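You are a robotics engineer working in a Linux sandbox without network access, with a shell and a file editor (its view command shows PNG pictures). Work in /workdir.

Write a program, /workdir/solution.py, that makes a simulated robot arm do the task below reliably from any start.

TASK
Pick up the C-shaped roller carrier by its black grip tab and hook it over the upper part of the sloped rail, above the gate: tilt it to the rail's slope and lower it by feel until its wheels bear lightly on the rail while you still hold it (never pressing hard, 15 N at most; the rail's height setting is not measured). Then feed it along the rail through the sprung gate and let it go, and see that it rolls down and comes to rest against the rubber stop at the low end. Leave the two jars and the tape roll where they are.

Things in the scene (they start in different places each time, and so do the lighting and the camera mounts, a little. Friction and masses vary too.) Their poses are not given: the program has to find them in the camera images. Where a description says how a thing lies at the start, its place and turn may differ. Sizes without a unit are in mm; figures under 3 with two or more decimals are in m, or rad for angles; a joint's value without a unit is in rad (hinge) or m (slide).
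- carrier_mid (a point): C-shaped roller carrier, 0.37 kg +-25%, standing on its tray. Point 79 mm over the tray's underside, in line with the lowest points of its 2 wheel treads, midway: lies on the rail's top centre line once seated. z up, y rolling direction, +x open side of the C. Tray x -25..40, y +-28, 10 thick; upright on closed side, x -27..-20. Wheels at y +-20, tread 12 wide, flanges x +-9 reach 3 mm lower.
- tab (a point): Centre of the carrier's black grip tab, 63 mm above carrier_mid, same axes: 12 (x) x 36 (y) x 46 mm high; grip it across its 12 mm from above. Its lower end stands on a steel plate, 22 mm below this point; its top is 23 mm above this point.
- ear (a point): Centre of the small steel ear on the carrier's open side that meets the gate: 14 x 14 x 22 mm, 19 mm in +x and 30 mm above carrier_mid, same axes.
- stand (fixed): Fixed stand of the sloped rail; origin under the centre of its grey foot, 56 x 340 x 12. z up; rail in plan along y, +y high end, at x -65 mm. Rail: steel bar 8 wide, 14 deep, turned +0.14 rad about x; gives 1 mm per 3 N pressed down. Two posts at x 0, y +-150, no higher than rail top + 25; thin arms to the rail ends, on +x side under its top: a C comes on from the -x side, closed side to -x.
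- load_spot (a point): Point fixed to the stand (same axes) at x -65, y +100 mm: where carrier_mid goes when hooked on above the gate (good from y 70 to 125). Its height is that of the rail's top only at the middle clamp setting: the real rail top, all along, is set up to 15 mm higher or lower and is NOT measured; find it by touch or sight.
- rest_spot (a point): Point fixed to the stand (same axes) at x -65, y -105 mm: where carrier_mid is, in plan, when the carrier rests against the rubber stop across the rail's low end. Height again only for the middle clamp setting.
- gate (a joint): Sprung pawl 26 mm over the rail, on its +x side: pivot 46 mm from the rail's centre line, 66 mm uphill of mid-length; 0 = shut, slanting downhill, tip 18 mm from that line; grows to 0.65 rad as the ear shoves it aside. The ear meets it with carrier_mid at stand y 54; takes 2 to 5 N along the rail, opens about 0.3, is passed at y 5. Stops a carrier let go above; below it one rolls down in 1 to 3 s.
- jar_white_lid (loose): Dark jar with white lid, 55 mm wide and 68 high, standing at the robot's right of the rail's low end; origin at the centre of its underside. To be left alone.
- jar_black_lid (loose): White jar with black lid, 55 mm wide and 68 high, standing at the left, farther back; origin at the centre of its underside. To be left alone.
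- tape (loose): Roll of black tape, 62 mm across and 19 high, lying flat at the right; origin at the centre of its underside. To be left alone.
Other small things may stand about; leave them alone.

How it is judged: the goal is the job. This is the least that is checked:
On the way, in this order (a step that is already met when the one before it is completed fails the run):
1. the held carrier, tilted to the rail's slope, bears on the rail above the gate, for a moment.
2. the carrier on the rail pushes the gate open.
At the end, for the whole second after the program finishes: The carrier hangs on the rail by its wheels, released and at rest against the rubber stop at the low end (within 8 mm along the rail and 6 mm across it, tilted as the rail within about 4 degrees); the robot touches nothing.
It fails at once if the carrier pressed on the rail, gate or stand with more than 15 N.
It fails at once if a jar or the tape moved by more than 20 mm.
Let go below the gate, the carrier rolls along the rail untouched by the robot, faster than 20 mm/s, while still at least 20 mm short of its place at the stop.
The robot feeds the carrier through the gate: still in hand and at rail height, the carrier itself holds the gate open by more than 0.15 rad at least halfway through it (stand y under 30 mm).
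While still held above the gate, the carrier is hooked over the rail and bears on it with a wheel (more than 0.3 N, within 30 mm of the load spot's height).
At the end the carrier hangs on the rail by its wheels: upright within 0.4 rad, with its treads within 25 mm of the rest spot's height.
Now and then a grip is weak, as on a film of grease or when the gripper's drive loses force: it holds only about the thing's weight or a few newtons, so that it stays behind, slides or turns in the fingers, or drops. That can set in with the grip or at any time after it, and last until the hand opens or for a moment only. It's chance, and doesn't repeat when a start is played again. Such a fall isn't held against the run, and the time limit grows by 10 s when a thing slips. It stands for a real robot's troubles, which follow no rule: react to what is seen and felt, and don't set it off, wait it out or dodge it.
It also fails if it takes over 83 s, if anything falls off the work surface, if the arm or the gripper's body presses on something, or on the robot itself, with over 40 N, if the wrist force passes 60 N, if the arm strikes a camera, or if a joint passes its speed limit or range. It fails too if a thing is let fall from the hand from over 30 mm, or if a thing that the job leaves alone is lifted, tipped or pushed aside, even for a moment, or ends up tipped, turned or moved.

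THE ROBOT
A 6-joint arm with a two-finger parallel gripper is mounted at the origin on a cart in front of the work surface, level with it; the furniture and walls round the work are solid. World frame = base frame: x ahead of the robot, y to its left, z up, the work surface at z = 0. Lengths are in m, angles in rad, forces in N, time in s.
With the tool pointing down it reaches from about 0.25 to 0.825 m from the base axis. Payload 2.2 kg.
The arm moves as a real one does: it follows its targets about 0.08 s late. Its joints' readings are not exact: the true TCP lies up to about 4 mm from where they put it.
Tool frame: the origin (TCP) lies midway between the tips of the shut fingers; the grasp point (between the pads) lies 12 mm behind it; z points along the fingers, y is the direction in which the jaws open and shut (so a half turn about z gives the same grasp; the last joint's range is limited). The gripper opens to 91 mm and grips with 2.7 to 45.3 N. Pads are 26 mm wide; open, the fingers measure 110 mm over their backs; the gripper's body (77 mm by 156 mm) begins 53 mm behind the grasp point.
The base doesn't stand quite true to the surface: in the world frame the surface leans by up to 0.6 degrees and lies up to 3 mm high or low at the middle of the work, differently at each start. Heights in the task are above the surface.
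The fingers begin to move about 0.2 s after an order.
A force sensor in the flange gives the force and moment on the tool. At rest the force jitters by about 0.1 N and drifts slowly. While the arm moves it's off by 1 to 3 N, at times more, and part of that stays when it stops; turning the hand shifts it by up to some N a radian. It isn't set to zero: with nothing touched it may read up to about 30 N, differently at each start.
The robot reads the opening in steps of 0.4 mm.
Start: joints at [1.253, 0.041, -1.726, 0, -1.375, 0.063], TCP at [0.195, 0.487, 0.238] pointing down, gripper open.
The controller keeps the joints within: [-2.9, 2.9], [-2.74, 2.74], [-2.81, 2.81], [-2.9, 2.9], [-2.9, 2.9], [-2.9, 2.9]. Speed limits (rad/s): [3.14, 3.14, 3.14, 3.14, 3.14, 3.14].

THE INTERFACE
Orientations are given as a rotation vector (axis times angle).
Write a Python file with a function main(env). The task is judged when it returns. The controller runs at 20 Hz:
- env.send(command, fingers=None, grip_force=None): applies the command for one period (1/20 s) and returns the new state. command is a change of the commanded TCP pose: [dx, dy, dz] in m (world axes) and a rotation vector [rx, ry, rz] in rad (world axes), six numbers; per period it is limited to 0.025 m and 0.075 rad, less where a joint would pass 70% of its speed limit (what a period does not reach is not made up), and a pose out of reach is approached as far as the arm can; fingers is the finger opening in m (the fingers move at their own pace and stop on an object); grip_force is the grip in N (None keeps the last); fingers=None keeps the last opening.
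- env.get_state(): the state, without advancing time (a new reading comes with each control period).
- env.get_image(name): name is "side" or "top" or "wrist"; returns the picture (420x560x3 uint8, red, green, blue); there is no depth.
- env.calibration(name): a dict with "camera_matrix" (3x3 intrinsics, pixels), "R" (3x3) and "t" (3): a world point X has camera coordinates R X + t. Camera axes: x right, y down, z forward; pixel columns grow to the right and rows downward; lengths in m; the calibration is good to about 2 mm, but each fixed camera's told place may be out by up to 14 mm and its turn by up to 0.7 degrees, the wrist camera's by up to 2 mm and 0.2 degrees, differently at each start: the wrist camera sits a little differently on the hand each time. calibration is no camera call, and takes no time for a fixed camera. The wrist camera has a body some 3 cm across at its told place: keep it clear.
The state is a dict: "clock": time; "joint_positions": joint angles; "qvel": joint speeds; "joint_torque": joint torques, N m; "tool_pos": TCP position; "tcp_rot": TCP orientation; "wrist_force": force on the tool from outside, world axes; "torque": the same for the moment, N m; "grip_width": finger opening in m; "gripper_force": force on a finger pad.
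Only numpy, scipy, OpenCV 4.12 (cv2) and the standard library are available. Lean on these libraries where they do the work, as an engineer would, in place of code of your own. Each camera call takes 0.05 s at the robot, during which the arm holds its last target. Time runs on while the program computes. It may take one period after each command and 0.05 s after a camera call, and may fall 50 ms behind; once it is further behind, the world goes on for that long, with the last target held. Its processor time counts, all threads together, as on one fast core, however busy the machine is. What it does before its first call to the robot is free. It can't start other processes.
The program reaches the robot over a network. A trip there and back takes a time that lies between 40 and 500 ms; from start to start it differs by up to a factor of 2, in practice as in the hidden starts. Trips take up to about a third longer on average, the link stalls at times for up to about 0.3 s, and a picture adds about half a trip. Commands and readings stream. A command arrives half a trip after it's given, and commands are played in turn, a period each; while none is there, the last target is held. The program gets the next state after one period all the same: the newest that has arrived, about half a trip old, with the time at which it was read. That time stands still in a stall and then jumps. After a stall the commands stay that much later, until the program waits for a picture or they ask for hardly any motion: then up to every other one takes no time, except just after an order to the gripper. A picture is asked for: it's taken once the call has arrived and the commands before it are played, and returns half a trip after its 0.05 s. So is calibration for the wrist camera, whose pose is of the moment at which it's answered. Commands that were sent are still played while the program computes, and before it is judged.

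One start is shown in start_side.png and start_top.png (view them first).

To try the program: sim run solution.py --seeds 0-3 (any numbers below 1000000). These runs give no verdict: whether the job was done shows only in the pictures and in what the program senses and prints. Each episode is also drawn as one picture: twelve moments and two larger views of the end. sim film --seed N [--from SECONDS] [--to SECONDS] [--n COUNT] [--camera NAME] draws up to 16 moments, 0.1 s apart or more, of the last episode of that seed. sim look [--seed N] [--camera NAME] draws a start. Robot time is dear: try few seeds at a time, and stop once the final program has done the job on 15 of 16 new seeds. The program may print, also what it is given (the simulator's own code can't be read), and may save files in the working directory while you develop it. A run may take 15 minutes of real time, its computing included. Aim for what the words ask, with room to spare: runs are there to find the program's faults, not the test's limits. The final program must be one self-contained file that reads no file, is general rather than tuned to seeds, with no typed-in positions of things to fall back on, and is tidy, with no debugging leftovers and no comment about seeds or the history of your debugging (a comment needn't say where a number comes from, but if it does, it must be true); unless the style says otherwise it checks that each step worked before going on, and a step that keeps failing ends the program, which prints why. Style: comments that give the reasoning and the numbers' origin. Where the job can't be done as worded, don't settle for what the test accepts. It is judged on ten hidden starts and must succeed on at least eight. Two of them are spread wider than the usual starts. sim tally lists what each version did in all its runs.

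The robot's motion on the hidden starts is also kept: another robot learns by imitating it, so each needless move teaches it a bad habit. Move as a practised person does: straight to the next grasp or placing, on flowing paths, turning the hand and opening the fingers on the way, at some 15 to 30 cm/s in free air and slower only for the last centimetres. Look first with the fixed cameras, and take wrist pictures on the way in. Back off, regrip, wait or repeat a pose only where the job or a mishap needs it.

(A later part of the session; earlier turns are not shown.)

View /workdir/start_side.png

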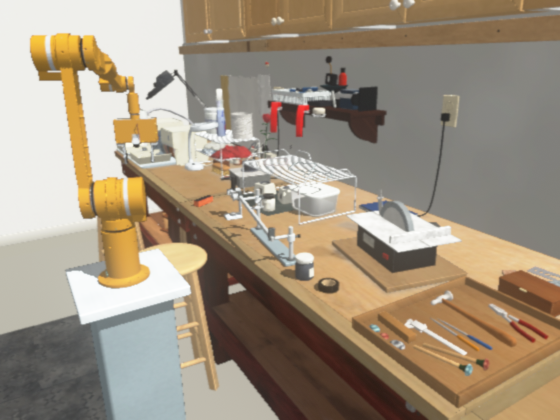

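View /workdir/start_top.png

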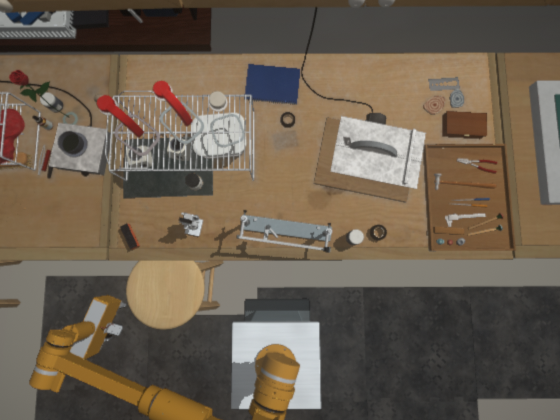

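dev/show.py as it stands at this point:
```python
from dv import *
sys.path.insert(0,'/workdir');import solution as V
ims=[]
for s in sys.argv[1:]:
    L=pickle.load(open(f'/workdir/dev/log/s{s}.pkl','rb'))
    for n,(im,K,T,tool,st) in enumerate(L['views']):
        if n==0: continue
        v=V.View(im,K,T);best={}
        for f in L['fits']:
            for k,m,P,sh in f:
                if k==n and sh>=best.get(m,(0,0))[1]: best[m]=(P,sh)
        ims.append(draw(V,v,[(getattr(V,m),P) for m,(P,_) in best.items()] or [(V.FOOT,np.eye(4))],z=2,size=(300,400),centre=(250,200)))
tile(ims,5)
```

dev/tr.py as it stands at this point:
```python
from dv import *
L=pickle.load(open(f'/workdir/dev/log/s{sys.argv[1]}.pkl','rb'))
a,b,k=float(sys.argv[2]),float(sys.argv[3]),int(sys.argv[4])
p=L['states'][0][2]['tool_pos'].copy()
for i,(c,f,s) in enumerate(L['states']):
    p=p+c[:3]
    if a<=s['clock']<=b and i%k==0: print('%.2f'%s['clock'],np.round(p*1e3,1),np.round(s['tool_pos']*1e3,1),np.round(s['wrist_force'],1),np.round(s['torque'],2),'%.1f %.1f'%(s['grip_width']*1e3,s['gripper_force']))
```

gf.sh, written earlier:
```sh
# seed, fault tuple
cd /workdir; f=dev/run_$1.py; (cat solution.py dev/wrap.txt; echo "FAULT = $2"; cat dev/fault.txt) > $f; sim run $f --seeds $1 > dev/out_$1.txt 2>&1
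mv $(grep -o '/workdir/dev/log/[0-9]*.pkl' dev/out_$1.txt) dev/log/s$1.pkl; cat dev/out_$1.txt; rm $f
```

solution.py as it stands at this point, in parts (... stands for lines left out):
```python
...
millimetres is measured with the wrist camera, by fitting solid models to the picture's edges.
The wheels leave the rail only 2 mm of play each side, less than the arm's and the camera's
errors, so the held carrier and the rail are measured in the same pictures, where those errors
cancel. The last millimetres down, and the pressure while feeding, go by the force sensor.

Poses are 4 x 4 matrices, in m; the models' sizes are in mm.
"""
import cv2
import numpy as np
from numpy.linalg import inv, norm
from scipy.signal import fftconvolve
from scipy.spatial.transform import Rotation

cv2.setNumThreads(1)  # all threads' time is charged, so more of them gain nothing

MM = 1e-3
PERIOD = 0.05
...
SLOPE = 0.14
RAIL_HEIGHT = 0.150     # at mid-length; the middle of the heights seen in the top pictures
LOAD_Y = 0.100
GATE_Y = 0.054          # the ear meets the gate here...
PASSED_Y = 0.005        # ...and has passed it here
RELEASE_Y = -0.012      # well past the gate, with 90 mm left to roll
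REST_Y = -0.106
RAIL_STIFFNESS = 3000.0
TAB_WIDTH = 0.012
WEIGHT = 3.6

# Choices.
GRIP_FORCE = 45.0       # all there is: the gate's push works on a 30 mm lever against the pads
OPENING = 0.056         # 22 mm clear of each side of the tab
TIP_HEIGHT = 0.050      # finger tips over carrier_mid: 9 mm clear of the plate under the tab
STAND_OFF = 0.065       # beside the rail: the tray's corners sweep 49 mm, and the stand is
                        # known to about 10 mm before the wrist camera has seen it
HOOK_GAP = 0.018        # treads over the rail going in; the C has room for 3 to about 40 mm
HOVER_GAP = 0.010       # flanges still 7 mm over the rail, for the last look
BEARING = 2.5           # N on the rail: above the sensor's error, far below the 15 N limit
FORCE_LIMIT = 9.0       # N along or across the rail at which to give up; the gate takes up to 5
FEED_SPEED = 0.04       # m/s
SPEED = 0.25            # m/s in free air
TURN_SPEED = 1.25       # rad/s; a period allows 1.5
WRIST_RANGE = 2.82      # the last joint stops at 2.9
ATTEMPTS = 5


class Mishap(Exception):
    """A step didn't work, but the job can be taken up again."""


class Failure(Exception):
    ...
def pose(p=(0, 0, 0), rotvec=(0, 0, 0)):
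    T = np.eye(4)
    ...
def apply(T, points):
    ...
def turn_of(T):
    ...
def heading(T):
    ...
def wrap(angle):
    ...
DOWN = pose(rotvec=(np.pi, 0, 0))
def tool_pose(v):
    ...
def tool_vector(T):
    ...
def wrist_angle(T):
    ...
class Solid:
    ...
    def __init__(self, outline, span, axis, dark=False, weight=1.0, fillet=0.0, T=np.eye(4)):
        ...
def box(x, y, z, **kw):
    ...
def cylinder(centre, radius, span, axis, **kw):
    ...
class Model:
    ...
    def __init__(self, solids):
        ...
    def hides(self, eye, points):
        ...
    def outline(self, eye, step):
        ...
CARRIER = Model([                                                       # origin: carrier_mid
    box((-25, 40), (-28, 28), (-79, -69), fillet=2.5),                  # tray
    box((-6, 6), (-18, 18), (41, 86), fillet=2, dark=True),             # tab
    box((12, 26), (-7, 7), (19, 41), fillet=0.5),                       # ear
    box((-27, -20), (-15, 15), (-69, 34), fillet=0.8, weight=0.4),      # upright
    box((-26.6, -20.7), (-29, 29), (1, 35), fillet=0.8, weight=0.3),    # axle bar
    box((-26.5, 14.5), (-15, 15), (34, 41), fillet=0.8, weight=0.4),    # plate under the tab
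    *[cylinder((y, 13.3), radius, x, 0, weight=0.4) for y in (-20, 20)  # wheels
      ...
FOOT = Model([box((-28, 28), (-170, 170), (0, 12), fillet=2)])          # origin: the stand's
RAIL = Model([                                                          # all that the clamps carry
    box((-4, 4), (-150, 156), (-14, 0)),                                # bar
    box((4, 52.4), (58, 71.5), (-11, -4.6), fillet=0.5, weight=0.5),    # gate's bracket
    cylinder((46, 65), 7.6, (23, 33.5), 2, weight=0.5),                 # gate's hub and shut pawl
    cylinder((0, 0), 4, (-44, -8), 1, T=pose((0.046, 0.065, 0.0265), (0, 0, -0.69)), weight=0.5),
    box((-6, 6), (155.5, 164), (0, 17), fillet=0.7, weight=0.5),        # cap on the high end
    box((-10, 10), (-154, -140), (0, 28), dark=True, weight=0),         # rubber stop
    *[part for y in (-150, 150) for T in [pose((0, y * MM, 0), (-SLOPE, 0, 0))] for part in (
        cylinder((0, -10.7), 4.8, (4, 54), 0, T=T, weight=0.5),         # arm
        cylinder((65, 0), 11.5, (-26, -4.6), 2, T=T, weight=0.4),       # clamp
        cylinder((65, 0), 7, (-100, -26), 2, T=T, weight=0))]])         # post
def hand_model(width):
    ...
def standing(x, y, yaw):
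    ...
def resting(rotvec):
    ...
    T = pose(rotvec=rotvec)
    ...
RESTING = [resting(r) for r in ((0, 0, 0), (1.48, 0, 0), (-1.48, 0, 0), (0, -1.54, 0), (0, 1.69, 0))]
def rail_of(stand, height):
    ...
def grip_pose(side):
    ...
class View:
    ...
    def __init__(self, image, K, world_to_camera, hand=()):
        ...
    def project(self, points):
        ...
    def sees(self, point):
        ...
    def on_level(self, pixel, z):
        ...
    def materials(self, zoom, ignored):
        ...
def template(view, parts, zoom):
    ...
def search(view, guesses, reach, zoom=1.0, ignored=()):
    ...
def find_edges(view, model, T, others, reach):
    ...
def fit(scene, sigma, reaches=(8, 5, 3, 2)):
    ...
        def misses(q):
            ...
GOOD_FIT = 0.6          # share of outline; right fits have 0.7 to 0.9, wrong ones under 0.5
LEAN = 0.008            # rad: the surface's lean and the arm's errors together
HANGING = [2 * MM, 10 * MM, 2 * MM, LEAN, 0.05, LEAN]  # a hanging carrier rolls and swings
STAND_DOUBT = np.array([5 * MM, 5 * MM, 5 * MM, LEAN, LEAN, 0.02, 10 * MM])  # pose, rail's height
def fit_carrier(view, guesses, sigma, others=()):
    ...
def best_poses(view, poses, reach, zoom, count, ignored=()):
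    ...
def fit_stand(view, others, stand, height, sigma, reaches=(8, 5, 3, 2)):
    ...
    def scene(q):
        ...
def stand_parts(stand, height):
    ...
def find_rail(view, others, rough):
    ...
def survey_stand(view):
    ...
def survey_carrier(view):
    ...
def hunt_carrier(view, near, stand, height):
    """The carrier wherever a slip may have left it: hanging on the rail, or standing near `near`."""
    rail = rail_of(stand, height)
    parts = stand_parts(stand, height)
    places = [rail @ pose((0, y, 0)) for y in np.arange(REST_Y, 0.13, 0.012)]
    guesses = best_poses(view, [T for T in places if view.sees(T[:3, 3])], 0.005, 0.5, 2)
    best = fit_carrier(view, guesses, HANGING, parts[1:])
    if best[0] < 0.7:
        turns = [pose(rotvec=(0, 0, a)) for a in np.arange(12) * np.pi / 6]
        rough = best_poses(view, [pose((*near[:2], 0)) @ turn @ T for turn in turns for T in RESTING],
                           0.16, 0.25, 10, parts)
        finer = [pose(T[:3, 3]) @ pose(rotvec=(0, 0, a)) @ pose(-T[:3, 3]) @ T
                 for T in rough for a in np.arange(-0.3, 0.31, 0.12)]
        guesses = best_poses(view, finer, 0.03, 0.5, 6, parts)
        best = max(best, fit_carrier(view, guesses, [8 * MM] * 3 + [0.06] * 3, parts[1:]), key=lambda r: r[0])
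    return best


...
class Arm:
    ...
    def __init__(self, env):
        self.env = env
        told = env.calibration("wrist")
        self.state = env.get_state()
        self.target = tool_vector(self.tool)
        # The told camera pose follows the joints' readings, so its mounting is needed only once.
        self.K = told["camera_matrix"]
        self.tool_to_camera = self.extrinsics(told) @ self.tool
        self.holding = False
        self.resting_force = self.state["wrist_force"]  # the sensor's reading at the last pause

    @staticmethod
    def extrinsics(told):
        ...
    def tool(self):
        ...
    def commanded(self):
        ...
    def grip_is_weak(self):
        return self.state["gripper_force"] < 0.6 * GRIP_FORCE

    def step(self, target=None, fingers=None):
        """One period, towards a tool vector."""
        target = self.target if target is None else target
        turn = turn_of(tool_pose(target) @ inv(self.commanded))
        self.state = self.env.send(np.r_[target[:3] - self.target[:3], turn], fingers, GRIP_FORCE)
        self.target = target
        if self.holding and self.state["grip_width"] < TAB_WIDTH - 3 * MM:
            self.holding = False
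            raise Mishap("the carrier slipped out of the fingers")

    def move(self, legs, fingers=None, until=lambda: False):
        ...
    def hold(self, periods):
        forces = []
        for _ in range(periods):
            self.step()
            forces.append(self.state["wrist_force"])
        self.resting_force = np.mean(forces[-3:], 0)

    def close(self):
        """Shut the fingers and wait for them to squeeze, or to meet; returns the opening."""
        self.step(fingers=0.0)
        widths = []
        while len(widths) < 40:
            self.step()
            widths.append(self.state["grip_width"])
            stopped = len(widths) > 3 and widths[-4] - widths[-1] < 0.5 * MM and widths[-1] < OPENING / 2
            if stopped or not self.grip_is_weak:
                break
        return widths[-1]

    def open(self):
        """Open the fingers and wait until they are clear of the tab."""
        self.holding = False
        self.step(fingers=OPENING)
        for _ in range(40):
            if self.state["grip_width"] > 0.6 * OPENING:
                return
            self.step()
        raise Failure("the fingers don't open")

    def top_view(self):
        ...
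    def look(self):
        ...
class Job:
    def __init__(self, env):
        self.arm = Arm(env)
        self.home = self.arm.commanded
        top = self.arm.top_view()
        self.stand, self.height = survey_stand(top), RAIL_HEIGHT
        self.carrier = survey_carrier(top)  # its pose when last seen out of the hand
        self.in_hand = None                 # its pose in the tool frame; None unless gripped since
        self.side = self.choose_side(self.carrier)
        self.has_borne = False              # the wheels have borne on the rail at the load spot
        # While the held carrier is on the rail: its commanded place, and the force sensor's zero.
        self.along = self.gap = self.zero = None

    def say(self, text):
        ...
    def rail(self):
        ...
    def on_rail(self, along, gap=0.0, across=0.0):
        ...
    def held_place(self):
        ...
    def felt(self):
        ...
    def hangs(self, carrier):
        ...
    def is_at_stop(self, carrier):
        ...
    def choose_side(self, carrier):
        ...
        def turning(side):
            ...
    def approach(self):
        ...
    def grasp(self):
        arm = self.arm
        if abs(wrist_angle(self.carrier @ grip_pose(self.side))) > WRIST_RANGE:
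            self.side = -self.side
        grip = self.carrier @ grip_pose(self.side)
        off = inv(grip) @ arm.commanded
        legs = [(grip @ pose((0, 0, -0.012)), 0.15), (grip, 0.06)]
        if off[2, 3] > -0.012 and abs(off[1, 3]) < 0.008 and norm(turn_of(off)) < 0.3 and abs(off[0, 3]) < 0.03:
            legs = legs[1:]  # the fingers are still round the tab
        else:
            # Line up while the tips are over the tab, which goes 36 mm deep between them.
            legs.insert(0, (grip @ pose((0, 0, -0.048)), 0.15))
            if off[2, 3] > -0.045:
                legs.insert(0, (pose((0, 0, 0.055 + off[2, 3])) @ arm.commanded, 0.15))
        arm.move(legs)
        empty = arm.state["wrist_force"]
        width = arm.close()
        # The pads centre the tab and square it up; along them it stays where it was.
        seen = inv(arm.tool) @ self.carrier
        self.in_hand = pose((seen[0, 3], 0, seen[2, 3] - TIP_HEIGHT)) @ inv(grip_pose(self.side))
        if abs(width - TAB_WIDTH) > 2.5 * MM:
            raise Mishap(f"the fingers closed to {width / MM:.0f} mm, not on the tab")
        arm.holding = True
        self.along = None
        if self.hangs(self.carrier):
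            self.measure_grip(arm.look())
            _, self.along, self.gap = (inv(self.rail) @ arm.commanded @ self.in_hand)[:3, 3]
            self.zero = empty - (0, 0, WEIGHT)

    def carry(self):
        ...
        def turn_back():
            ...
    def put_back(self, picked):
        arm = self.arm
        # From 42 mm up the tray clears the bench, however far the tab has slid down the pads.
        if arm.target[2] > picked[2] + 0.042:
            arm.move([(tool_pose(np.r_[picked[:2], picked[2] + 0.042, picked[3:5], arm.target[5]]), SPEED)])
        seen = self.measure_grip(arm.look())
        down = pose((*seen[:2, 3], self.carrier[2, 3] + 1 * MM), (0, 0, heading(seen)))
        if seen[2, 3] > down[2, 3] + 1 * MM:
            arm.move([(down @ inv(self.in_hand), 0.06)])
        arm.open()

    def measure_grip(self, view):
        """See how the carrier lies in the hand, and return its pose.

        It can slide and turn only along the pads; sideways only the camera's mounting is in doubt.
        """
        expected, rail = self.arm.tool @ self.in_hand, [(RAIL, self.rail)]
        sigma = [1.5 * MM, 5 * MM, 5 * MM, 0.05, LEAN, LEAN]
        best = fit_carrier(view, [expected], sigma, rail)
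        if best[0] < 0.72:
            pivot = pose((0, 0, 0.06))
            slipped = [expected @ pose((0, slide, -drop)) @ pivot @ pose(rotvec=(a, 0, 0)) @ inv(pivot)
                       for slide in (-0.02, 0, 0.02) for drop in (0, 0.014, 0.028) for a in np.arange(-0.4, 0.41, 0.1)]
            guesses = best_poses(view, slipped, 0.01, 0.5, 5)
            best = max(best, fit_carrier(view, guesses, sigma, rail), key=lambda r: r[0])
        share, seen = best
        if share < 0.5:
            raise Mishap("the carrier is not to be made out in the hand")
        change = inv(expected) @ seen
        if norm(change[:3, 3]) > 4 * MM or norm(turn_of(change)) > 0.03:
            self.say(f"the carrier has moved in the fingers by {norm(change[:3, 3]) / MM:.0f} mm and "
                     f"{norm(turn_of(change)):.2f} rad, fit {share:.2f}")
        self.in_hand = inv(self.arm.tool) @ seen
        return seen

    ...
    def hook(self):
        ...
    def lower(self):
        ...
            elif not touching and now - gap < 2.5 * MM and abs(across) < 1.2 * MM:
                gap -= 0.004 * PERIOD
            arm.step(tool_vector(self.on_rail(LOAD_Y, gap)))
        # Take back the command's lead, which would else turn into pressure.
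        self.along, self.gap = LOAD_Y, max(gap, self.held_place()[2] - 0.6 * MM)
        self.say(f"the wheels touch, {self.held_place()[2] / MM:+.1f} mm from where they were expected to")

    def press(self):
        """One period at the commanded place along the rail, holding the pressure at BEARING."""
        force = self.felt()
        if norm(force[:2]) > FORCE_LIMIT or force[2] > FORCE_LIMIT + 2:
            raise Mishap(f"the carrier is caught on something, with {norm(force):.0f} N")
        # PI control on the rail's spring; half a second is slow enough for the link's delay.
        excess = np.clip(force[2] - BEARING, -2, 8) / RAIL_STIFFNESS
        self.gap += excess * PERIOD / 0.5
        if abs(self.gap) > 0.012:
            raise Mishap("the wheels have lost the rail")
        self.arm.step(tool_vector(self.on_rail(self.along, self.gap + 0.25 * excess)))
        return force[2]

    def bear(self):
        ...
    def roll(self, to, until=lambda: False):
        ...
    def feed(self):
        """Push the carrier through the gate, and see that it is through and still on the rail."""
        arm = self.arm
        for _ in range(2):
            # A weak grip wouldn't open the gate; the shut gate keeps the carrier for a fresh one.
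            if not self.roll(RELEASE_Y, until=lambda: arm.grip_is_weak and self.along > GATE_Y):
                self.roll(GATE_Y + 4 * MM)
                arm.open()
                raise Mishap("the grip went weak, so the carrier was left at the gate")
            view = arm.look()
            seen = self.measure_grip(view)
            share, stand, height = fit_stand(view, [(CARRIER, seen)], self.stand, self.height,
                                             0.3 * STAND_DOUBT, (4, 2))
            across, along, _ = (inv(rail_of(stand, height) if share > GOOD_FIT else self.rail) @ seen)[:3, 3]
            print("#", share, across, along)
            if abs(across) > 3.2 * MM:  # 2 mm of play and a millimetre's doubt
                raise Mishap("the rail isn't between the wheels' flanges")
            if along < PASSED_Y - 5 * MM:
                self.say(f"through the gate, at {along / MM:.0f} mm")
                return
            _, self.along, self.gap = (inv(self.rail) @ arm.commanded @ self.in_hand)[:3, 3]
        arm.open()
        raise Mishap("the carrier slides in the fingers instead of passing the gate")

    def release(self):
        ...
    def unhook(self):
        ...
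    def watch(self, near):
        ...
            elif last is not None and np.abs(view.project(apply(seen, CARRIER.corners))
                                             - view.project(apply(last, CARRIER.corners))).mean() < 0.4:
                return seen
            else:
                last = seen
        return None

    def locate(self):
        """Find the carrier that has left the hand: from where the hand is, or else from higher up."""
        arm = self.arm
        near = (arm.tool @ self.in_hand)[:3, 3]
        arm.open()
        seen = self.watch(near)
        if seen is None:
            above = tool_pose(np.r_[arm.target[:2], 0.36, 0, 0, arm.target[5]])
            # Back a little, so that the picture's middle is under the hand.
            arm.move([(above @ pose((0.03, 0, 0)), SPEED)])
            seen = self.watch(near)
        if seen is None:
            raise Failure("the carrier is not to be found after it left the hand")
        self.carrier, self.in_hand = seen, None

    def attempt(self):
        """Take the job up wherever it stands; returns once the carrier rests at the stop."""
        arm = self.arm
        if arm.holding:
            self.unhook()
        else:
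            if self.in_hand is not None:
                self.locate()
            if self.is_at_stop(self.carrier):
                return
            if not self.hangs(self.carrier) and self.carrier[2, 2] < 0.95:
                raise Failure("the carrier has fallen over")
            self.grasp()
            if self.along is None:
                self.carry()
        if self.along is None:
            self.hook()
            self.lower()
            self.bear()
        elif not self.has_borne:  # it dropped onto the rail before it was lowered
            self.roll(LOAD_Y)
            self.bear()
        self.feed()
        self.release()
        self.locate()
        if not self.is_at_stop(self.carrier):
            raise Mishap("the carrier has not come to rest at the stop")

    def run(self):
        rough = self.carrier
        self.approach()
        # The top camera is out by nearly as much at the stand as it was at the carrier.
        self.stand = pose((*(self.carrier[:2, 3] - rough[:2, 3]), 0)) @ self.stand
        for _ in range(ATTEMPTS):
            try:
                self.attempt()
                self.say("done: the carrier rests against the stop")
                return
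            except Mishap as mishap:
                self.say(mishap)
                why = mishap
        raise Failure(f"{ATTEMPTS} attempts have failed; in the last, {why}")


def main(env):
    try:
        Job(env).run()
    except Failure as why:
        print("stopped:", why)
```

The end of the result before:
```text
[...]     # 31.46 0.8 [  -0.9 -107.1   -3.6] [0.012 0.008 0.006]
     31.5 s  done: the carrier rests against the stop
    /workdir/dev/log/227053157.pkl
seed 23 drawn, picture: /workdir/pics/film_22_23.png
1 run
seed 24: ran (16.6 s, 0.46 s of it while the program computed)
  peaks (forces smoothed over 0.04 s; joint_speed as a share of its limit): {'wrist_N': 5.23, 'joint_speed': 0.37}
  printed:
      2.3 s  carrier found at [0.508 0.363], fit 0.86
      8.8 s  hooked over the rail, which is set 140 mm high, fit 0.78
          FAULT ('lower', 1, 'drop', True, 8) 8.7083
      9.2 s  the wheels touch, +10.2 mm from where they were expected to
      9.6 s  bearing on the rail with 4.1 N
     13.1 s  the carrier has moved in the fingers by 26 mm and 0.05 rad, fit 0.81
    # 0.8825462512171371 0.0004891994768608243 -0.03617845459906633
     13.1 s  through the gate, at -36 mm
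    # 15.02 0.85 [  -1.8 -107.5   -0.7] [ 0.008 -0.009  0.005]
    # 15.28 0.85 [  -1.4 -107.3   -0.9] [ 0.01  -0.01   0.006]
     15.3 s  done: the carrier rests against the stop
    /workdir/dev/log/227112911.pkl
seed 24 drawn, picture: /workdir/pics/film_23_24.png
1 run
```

```bash
cd /workdir; (cd dev; python3 show.py 21 22 23; python3 tr.py 23 16.7 20 2)
```

View /workdir/dev/a.png

View /workdir/pics/film_21_22.png

```text
16.80 [469.2 -67.7 198.9] [469.2 -67.2 198.9] [-24.1  16.4  -2.4] [-0.18 -0.18 -0.4 ] 55.8 0.0
16.90 [469.2 -67.7 203.5] [469.1 -67.1 199. ] [-24.5  16.5  -2.6] [-0.17 -0.19 -0.41] 55.8 0.0
17.00 [469.2 -67.7 213.7] [468.8 -67.  201. ] [-24.3  16.7  -2.9] [-0.19 -0.19 -0.41] 55.8 0.0
17.10 [469.2 -67.6 227.7] [468.6 -66.8 208. ] [-24.8  16.4  -2.7] [-0.18 -0.19 -0.42] 55.8 0.0
17.20 [469.2 -65.4 240.3] [469.1 -66.7 222. ] [-24.3  16.   -2.7] [-0.19 -0.22 -0.4 ] 55.8 0.0
17.30 [469.4 -58.5 247.8] [469.8 -66.5 237. ] [-24.2  15.9  -2.1] [-0.23 -0.19 -0.4 ] 55.8 0.0
17.40 [469.7 -46.8 250.2] [470.2 -62.2 247.3] [-23.7  15.4  -1.7] [-0.22 -0.19 -0.41] 55.8 0.0
17.50 [470.1 -33.1 250.4] [471.2 -52.2 253.5] [-24.7  15.2  -3. ] [-0.19 -0.16 -0.41] 55.8 0.0
17.60 [470.6 -21.1 248.4] [472.2 -38.6 256.4] [-23.5  15.3  -1.3] [-0.15 -0.15 -0.42] 55.8 0.0
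17.70 [471.2 -13.2 241.3] [471.9 -25.3 253.5] [-24.8  16.2  -1.5] [-0.11 -0.09 -0.42] 55.8 0.0
17.80 [472.   -9.6 229.7] [471.9 -15.1 247. ] [-24.4  16.7  -1.2] [-0.1  -0.1  -0.43] 55.8 0.0
17.90 [472.7  -8.  218.2] [472.3  -9.8 237.3] [-24.3  16.3  -2.2] [-0.11 -0.11 -0.45] 55.8 0.0
18.00 [473.2  -7.  210. ] [472.7  -7.9 225.2] [-24.2  16.3  -1.8] [-0.13 -0.08 -0.44] 55.8 0.0
18.10 [473.5  -6.4 205.4] [472.9  -7.  214.3] [-24.7  16.7  -2.3] [-0.15 -0.09 -0.46] 55.8 0.0
18.20 [473.6  -6.1 203.6] [473.2  -6.4 207.7] [-24.3  16.5  -2.6] [-0.15 -0.11 -0.45] 55.8 0.0
18.30 [473.6  -6.1 203.3] [473.6  -6.  204.9] [-24.3  16.4  -2.5] [-0.15 -0.11 -0.46] 55.8 0.0
18.40 [473.6  -6.1 203.3] [473.8  -5.9 204.3] [-24.5  16.3  -2.1] [-0.14 -0.11 -0.44] 55.8 0.0
18.50 [473.6  -6.1 203.3] [473.9  -5.9 204.3] [-24.6  16.1  -2.2] [-0.14 -0.11 -0.44] 55.8 0.0
18.60 [473.6  -6.1 203.3] [473.9  -5.8 204.3] [-24.5  16.2  -1.9] [-0.15 -0.1  -0.45] 54.3 0.0
18.70 [473.6  -6.1 203.3] [473.9  -5.8 204.3] [-24.6  16.4  -2.1] [-0.14 -0.1  -0.45] 44.7 0.0
18.80 [473.6  -6.1 203.3] [473.9  -5.8 204.3] [-24.5  16.3  -2.1] [-0.14 -0.1  -0.45] 34.1 0.0
18.90 [473.6  -6.1 203.3] [473.9  -5.8 204.3] [-24.5  16.4  -1.9] [-0.14 -0.11 -0.45] 23.0 0.0
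19.00 [473.6  -6.1 203.3] [473.8  -5.7 204.3] [-26.7  17.1  -1.8] [ 0.05  0.32 -0.34] 11.9 12.9
19.10 [473.6  -6.1 203.3] [473.8  -5.6 204.1] [-25.3  16.9  -1. ] [-0.01  0.03 -0.42] 11.9 45.0
19.20 [473.6  -6.1 203.3] [473.8  -5.6 204. ] [-25.   16.7  -0.8] [-0.01  0.01 -0.41] 11.9 45.0
19.43 [476.3  -6.5 203.7] [473.8  -5.5 203.7] [-25.9  15.8   4.1] [-0.06  0.11 -0.34] 11.9 45.0
19.53 [476.3  -7.2 204.4] [474.7  -4.5 201.4] [-26.5  14.9   7.2] [ 0.01  0.39 -0.29] 11.9 45.0
19.63 [476.2  -7.2 205.4] [475.1  -4.6 201.3] [-26.6  15.1   7. ] [ 0.1   0.23 -0.28] 11.9 45.0
19.73 [475.8  -7.1 208.9] [475.   -4.6 201.5] [-24.9  15.2   6.2] [ 0.07 -0.08 -0.34] 11.9 45.0
19.83 [475.2  -7.1 214.6] [474.9  -4.5 202.6] [-23.6  15.2   2.6] [-0.07 -0.48 -0.45] 11.9 45.0
19.93 [472.5  -6.8 220.3] [474.2  -4.9 205.6] [-19.8  15.9  -6.9] [-0.37 -1.32 -0.49] 11.9 45.0
```

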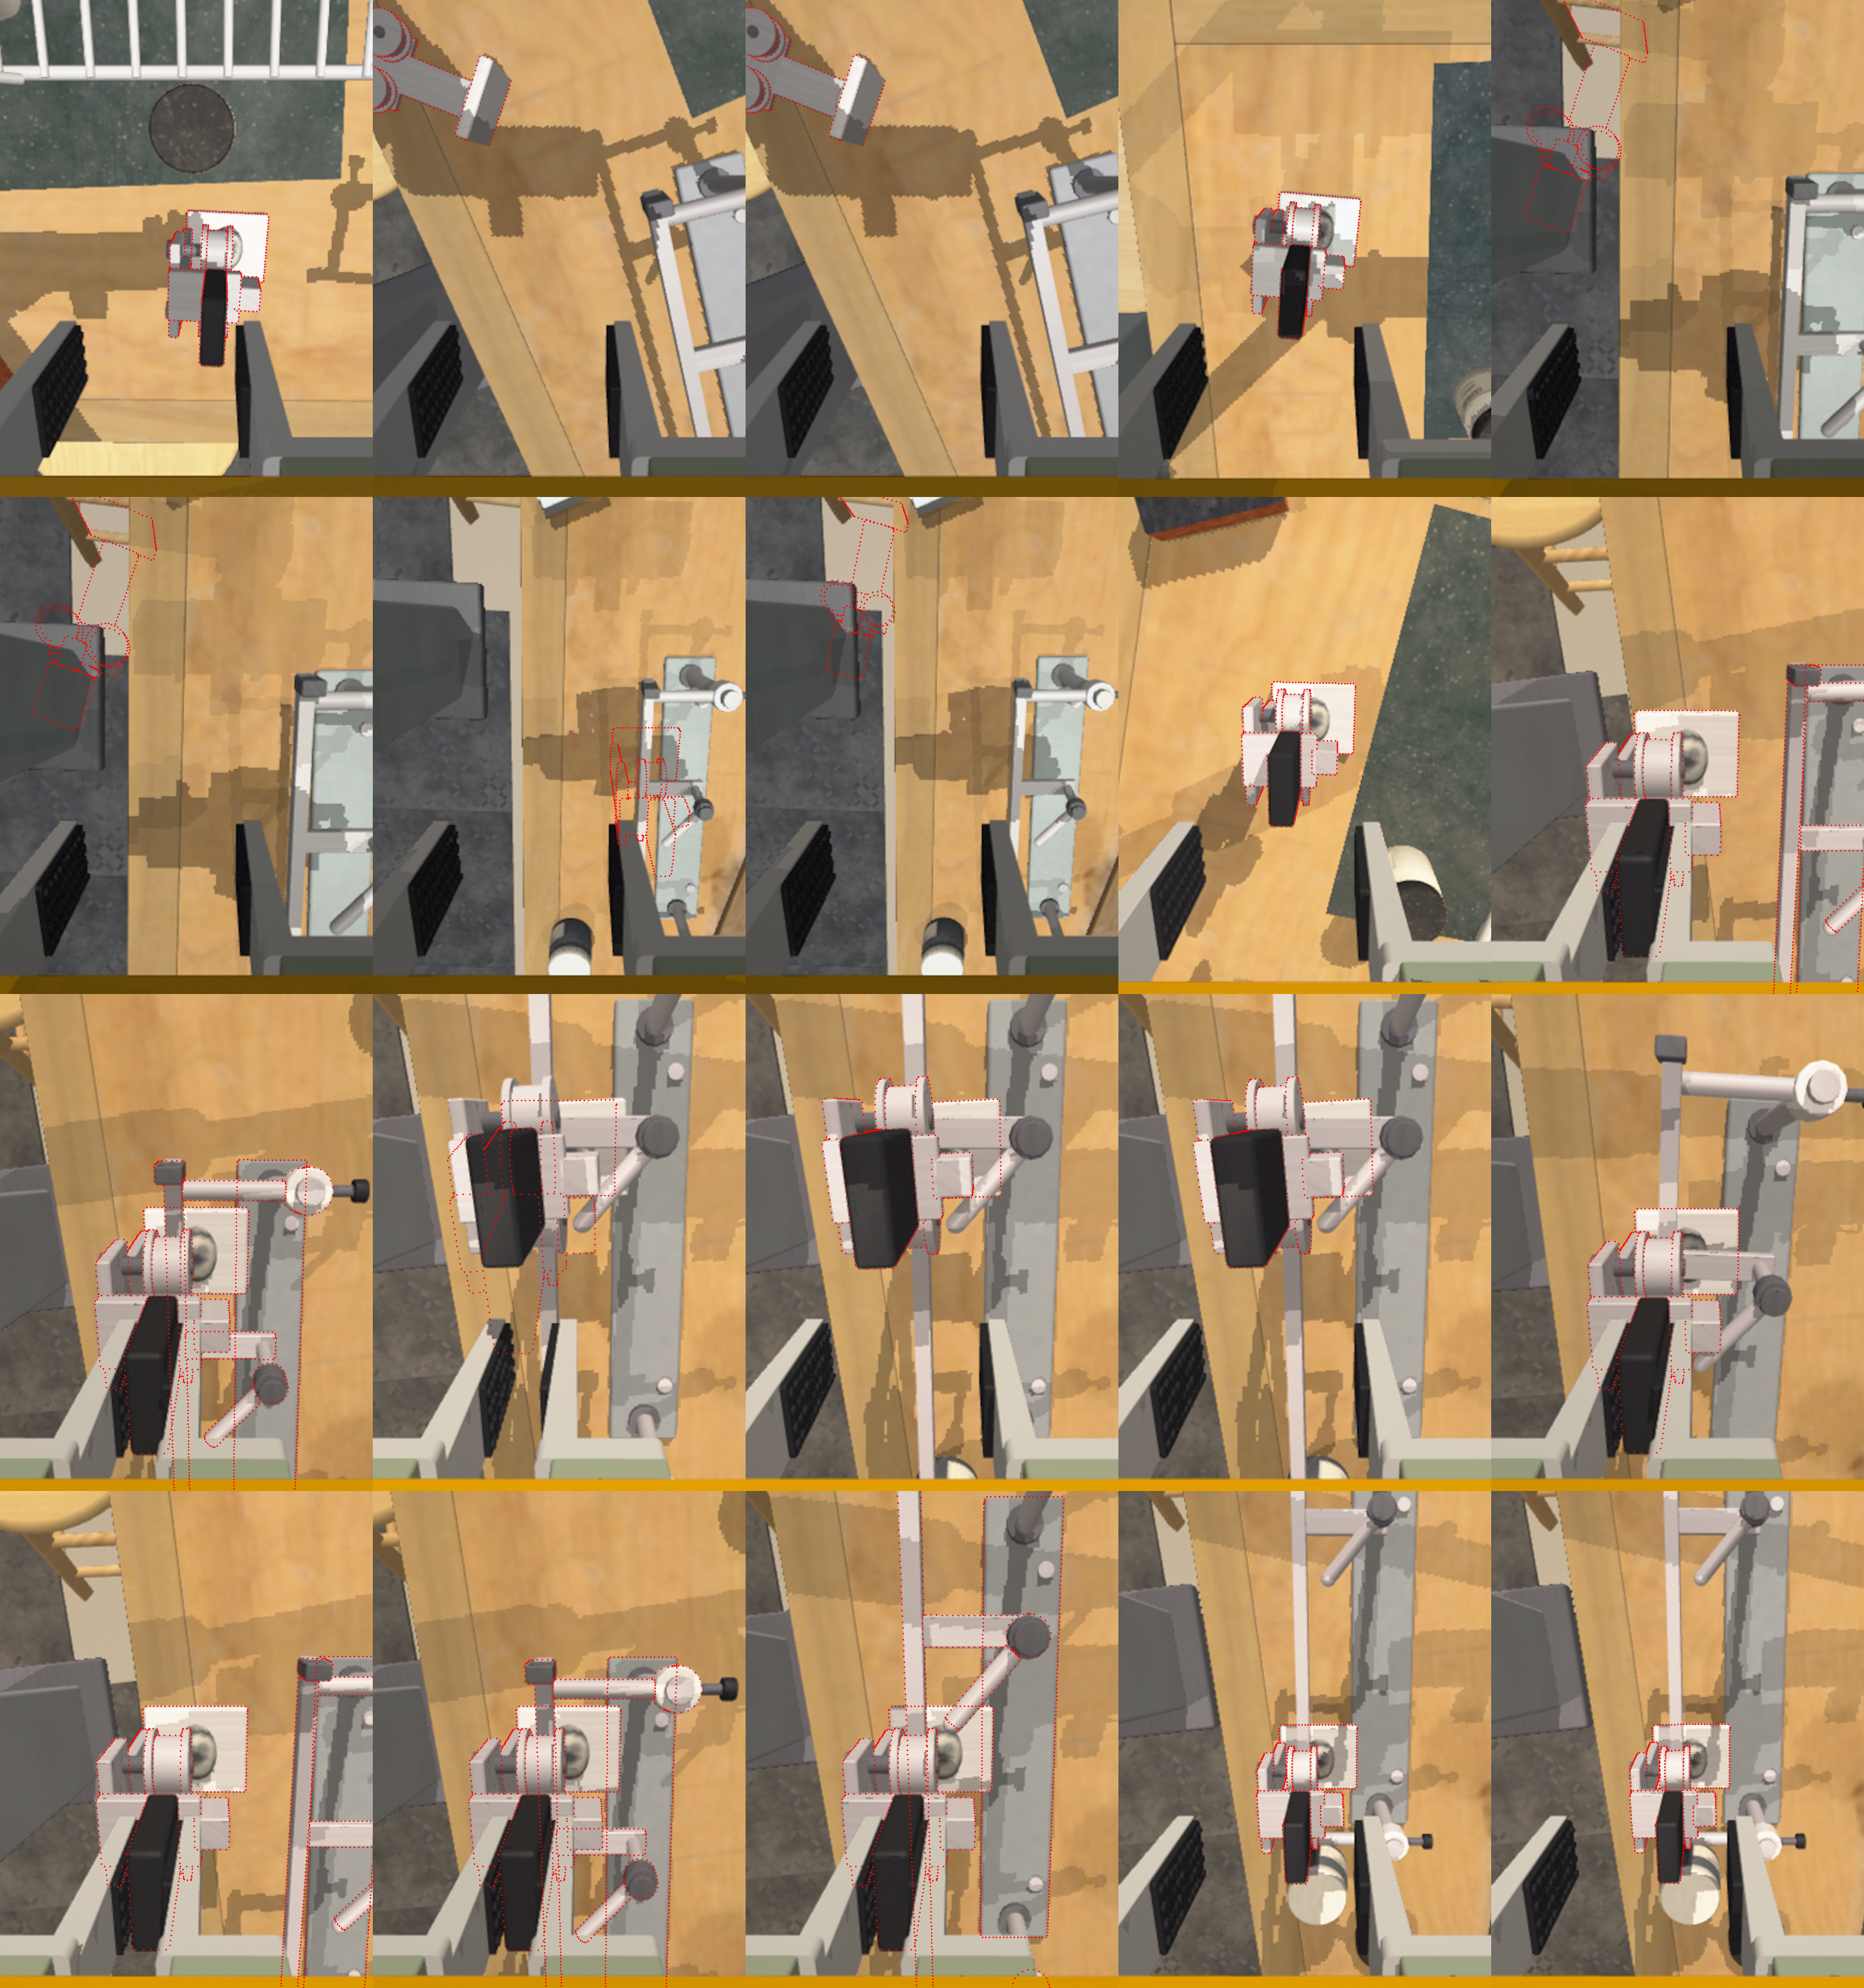

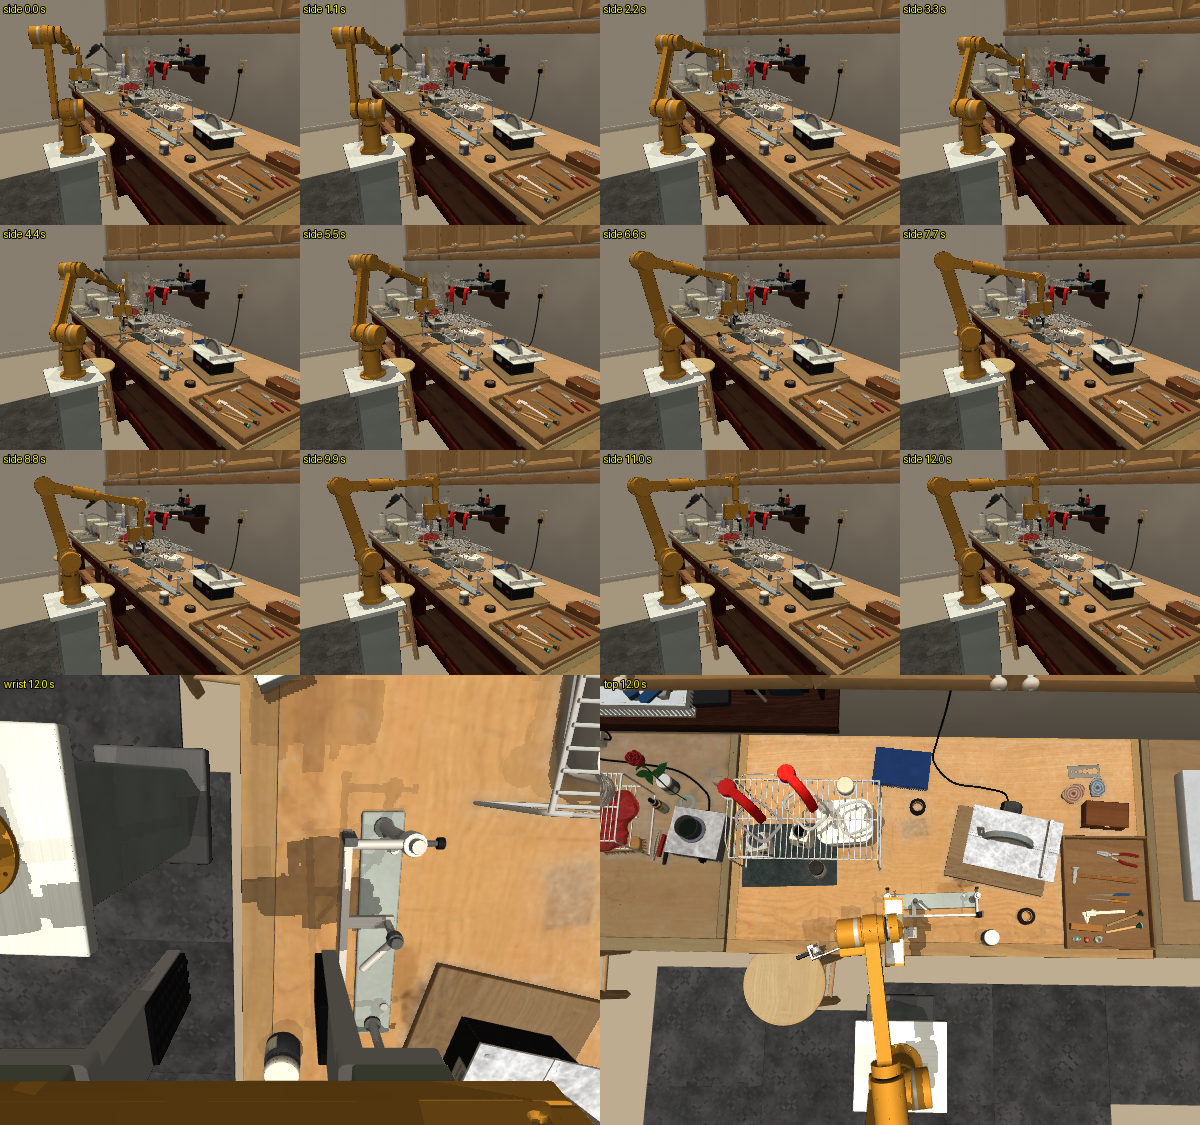

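```bash
cd /workdir; python3 - <<'E'
s=open('solution.py').read()
def R(a,b):
    global s
    assert a in s,a
    s=s.replace(a,b)
R('''        self.holding = False
        self.resting_force''','''        self.holding = False
        self.squeeze = GRIP_FORCE
        self.trail = deque([self.tool], 6)              # the tool's poses over the last 0.3 s
        self.resting_force''')
R('''import cv2
import numpy''','''from collections import deque

import cv2
import numpy''')
R('''fingers, GRIP_FORCE)
        self.target = target
''','''fingers, self.squeeze)
        self.target = target
        self.trail.append(self.tool)
''')
R("< 0.6 * GRIP_FORCE","< 0.6 * self.squeeze")
R('''    def close(self):
        """Shut the fingers and wait for them to squeeze, or to meet; returns the opening."""
''','''    def close(self, force):
        """Shut the fingers and wait for them to squeeze, or to stop; returns the opening."""
        self.squeeze = force
''')
R("widths[-1] < OPENING / 2","widths[-1] < OPENING - 8 * MM")
R("arm.close()","arm.close(GRIP_FORCE)")
R('''            if self.state["grip_width"] > 0.6 * OPENING:''','''            if self.state["grip_width"] > 0.8 * OPENING:''')
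R('''        grip = self.carrier @ grip_pose(self.side)
        off =''','''        if self.hangs(self.carrier):
            # Leaning on the gate skews it a little; the fingers set it straight as they shut.
            self.carrier = self.rail @ pose((inv(self.rail) @ self.carrier)[:3, 3] * (0, 1, 1))
        grip = self.carrier @ grip_pose(self.side) @ pose((0, -self.camera_offset, 0))
        off =''')
R("pose((seen[0, 3], 0, seen[2, 3] - TIP_HEIGHT))","pose((seen[0, 3], self.camera_offset, seen[2, 3] - TIP_HEIGHT))")
R('''        self.in_hand = inv(self.arm.tool) @ seen
''','''        self.in_hand = inv(self.arm.tool) @ seen
        self.camera_offset = apply(self.in_hand, TAB)[1]
''')
R('''        self.has_borne = False ''','''        self.camera_offset = 0.0            # how far off centre the camera sees a gripped tab
        self.has_borne = False ''')
R('''            self.measure_grip(arm.look())
            _, self.along, self.gap = (inv(self.rail) @ arm.commanded @ self.in_hand)[:3, 3]
            self.zero = empty - (0, 0, WEIGHT)
''','''            self.measure_grip(arm.look())
            self.zero = empty - (0, 0, WEIGHT)
            self.line_up()
''')
R('''    def press(self):''','''    def line_up(self):
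        """After the grip has changed on the rail, ease the carrier square to it again."""
        _, self.along, gap = self.held_place()
        self.gap = gap + 1.5 * MM
        self.arm.move([(self.on_rail(self.along, self.gap), 0.02)])

    def press(self):''')
R('''            _, self.along, self.gap = (inv(self.rail) @ arm.commanded @ self.in_hand)[:3, 3]
        arm.open()''','''            self.line_up()
        arm.open()''')
R("TAB_WIDTH = 0.012\n","TAB = np.array([0, 0, 0.063])\nTAB_WIDTH = 0.012\n")
R("pivot = pose((0, 0, 0.06))","pivot = pose(TAB)")
R("OPENING = 0.056","PIVOT_FORCE = 5.0       # holds the carrier's weight, but lets the tab turn between the pads\nOPENING = 0.056")
a=s.index("    def locate(self):");b=s.index("    def attempt(self):")
s=s[:a]+'''    def locate(self):
        """Find the carrier that has left the hand: from where the hand is, or else from higher up."""
        arm = self.arm
        near = (arm.trail[0] @ self.in_hand)[:3, 3]
        arm.open()
        seen = self.watch([near])
        if seen is None:
            # From 0.42 m the picture takes in 0.25 m all round a spot 60 mm ahead of the tips.
            above = tool_pose(np.r_[near[:2], 0.42, 0, 0, arm.target[5]]) @ pose((-0.02, 0, 0))
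            arm.move([(pose((0, 0, 0.04)) @ arm.commanded, SPEED), (above, SPEED)])
            seen = self.watch([near + (0, dy, 0) for dy in (-0.15, 0.15)])
        if seen is None:
            raise Failure("the carrier is not to be found after it left the hand")
        self.carrier, self.in_hand = seen, None

    def clears_stand(self, tool):
        """Whether the gripper and the camera, and all above them, keep 8 mm from the stand."""
        points = RAIL.outline(np.array([0, 0, 2.0]), 8 * MM)[:, :3]
        x, y, z = apply(inv(tool) @ self.rail, points).T / MM
        fingers = (np.abs(x) < 21) & (np.abs(y) < 50) & (z < 8)
        body = (np.abs(x) < 47) & (np.abs(y) < 86) & (z < -57)
        camera = (np.hypot(x - 85, y - 22) < 25) & (z < -125)
        return not (fingers | body | camera).any()

    def stand_up(self):
        """Raise a fallen carrier by its tab, rolling it over its tray's edge onto the tray."""
        arm, lying = self.arm, self.carrier
        tray = apply(lying, CARRIER.solids[0].corners[:4])
        edge = tray[np.argsort(tray[:, 2])[:2]].mean(0)
        axis = np.cross(lying[:3, 2], (0, 0, 1))
        axis /= norm(axis)
        angle = np.arccos(lying[2, 2])
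        tab = apply(lying, TAB)

        def arc(side):
            # The tab turns between the pads. Near upright the carrier's weight has too little
            # lever for that, so the hand itself turns through the last 0.4 rad.
            yaw = np.arctan2(axis[1], axis[0]) + side * np.pi / 2
            return [pose(edge + apply(pose(rotvec=axis * a), tab - edge), axis * max(0, a - angle + 0.4))
                    @ pose((0, 0, -0.014), (0, 0, yaw)) @ DOWN for a in np.linspace(0, angle, 12)]

        arcs = [path for path in map(arc, (-1, 1))
                if all(abs(wrist_angle(T)) < WRIST_RANGE - 0.1 and self.clears_stand(T) for T in path)]
        if not arcs:
            raise Failure("the carrier has fallen over where the hand can't get at it")
        path = min(arcs, key=lambda path: abs(tool_vector(path[0])[5] - arm.target[5]))
        over = path[0].copy()
        over[2, 3] = max(0.2, arm.target[2] - 0.1)  # higher than the stand until over the tab
        arm.move([(over, SPEED), (path[0] @ pose((0, 0, -0.07)), SPEED)])
        # Seen from far off, it may be some millimetres out: shift the arc to where it is now seen.
        share, seen = fit_carrier(arm.look(), [lying], [5 * MM] * 3 + [0.03] * 3, [(RAIL, self.rail)])
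        if share > GOOD_FIT:
            path = [pose(apply(seen, TAB) - tab) @ T for T in path]
        arm.move([(path[0] @ pose((0, 0, -0.015)), 0.15), (path[0], 0.06)])
        if arm.close(PIVOT_FORCE) > TAB_WIDTH - 3 * MM:
            arm.move([(T, 0.1) for T in path[1:]])
            arm.hold(4)
        self.in_hand = inv(grip_pose(1))  # only roughly, to say where to look for it
        arm.open()
        arm.move([(arm.commanded @ pose((0, 0, -0.06)), 0.15)])
        self.locate()
        if self.carrier[2, 2] < UPRIGHT:
            raise Mishap("the fallen carrier didn't stand up")
        self.say("the fallen carrier stands again")

'''+s[b:]
R('''self.carrier[2, 2] < 0.95:
                raise Failure("the carrier has fallen over")
''','''self.carrier[2, 2] < UPRIGHT:
                self.stand_up()
''')
R("ATTEMPTS = 5","UPRIGHT = 0.95          # cosine of the most that a standing carrier may seem to lean\nATTEMPTS = 5")
R('''or standing near `near`."""''','''or on the bench near a spot in `near`."""''')
R('''[pose((*near[:2], 0)) @ turn @ T for turn in turns for T in RESTING],
                           0.16, 0.25, 10, parts)''','''[pose((*p[:2], 0)) @ turn @ T for p in near for turn in turns for T in RESTING],
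                           0.18, 0.25, 16, parts)''')
R("        self.home = self.arm.commanded\n","")
open('solution.py','w').write(s)
E
bash dev/gf.sh 21 "('carry',16,'drop',True,4)"; bash dev/gf.sh 22 "('carry',30,'drop',True,4)"; bash dev/gf.sh 23 "('feed',8,'weak',False)"
```

```text
seed 21: ran (36.15 s, 2.13 s of it while the program computed)
  peaks (forces smoothed over 0.04 s; joint_speed as a share of its limit): {'wrist_N': 8.47, 'joint_speed': 0.51}
  printed:
      2.7 s  carrier found at [0.572 0.332], fit 0.87
          FAULT ('carry', 16, 'drop', True, 4) 5.3417
      5.9 s  the carrier slipped out of the fingers
    # 6.87 0.84 [-154.3  276.9 -163.9] [-0.604 -1.544 -0.382]
    # 7.47 0.83 [-154.2  277.1 -163.6] [-0.603 -1.544 -0.382]
    # 16.12 0.12 [-275.4  207.5 -145. ] [ 2.233 -0.045 -2.039]
    # 16.77 0.14 [-275.6  207.4 -145.3] [ 2.232 -0.037 -2.047]
    # 18.89 0.8 [ -60.   219.6 -106. ] [-0.148 -0.037 -0.62 ]
    # 19.55 0.8 [ -60.   219.7 -106. ] [-0.148 -0.038 -0.62 ]
     19.6 s  the fallen carrier stands again
     25.9 s  hooked over the rail, which is set 148 mm high, fit 0.82
     28.5 s  the wheels touch, -0.5 mm from where they were expected to
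     28.9 s  bearing on the rail with 2.7 N
    # 0.8234490986214209 0.001115766642272531 -0.011537138195229057
     32.5 s  through the gate, at -12 mm
    # 34.48 0.75 [  -0.6 -107.1   -2.1] [-0.001  0.006 -0.001]
    # 34.74 0.79 [  -0.7 -107.5   -3.2] [-0.     0.006 -0.002]
     34.7 s  done: the carrier rests against the stop
    /workdir/dev/log/227305167.pkl
seed 21 drawn, picture: /workdir/pics/film_24_21.png
1 run
seed 22: ran (40.06 s, 2.71 s of it while the program computed)
  peaks (forces smoothed over 0.04 s; joint_speed as a share of its limit): {'wrist_N': 8.9, 'joint_speed': 0.28}
  printed:
      2.4 s  carrier found at [0.52  0.456], fit 0.85
          FAULT ('carry', 30, 'drop', True, 4) 5.6833
      6.5 s  the carrier slipped out of the fingers
    # 7.76 0.22 [-130.   227.6 -152.8] [ 1.091 -1.16   1.268]
    # 8.49 0.21 [  5.  118.6   0.5] [ 0.001 -0.078  0.   ]
    # 10.67 0.8 [ -92.9  378.3 -175.7] [-1.572 -0.267  0.378]
    # 11.2 0.77 [ -93.1  378.5 -176.1] [-1.571 -0.266  0.378]
    # 20.07 0.23 [-135.7  309.4 -114.7] [-0.046  0.109  1.518]
    # 20.72 0.24 [-135.8  309.4 -114.9] [-0.045  0.108  1.518]
    # 22.79 0.78 [ -37.8  261.8 -114. ] [-0.147  0.045  0.484]
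    # 23.28 0.8 [ -37.6  261.7 -114.3] [-0.145  0.043  0.485]
     23.3 s  the fallen carrier stands again
     29.9 s  hooked over the rail, which is set 143 mm high, fit 0.78
     32.4 s  the wheels touch, -1.3 mm from where they were expected to
     32.8 s  bearing on the rail with 2.6 N
    # 0.861525198938992 0.0010495292609972728 -0.011447137501269647
     36.3 s  through the gate, at -11 mm
    # 38.3 0.81 [  -0.6 -106.7   -2.7] [ 0.004  0.011 -0.001]
    # 38.65 0.83 [  -0.7 -107.3   -4.2] [ 0.006  0.01  -0.001]
     38.6 s  done: the carrier rests against the stop
    /workdir/dev/log/227407287.pkl
seed 22 drawn, picture: /workdir/pics/film_25_22.png
1 run
seed 23: ran (22.79 s, 0.4 s of it while the program computed)
  peaks (forces smoothed over 0.04 s; joint_speed as a share of its limit): {'wrist_N': 5.54, 'joint_speed': 0.27}
  printed:
      2.6 s  carrier found at [0.562 0.408], fit 0.81
      8.6 s  hooked over the rail, which is set 148 mm high, fit 0.84
     11.2 s  the wheels touch, -0.7 mm from where they were expected to
     11.6 s  bearing on the rail with 2.6 N
          FAULT ('feed', 8, 'weak', False) 11.9417
     14.0 s  the grip went weak, so the carrier was left at the gate
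    # 14.33 0.8 [-1.6 48.2 -2.1] [ 0.011 -0.08   0.018]
    # 14.67 0.82 [-1.6 47.9 -2.9] [ 0.011 -0.081  0.027]
    # 0.8918632788868723 0.001111647367008306 -0.01177350028693806
     19.1 s  through the gate, at -12 mm
    # 21.13 0.82 [  -0.9 -106.8   -2.5] [0.008 0.006 0.001]
    # 21.41 0.85 [  -0.9 -107.3   -4. ] [0.011 0.005 0.002]
     21.4 s  done: the carrier rests against the stop
    /workdir/dev/log/227466110.pkl
seed 23 drawn, picture: /workdir/pics/film_26_23.png
1 run
```

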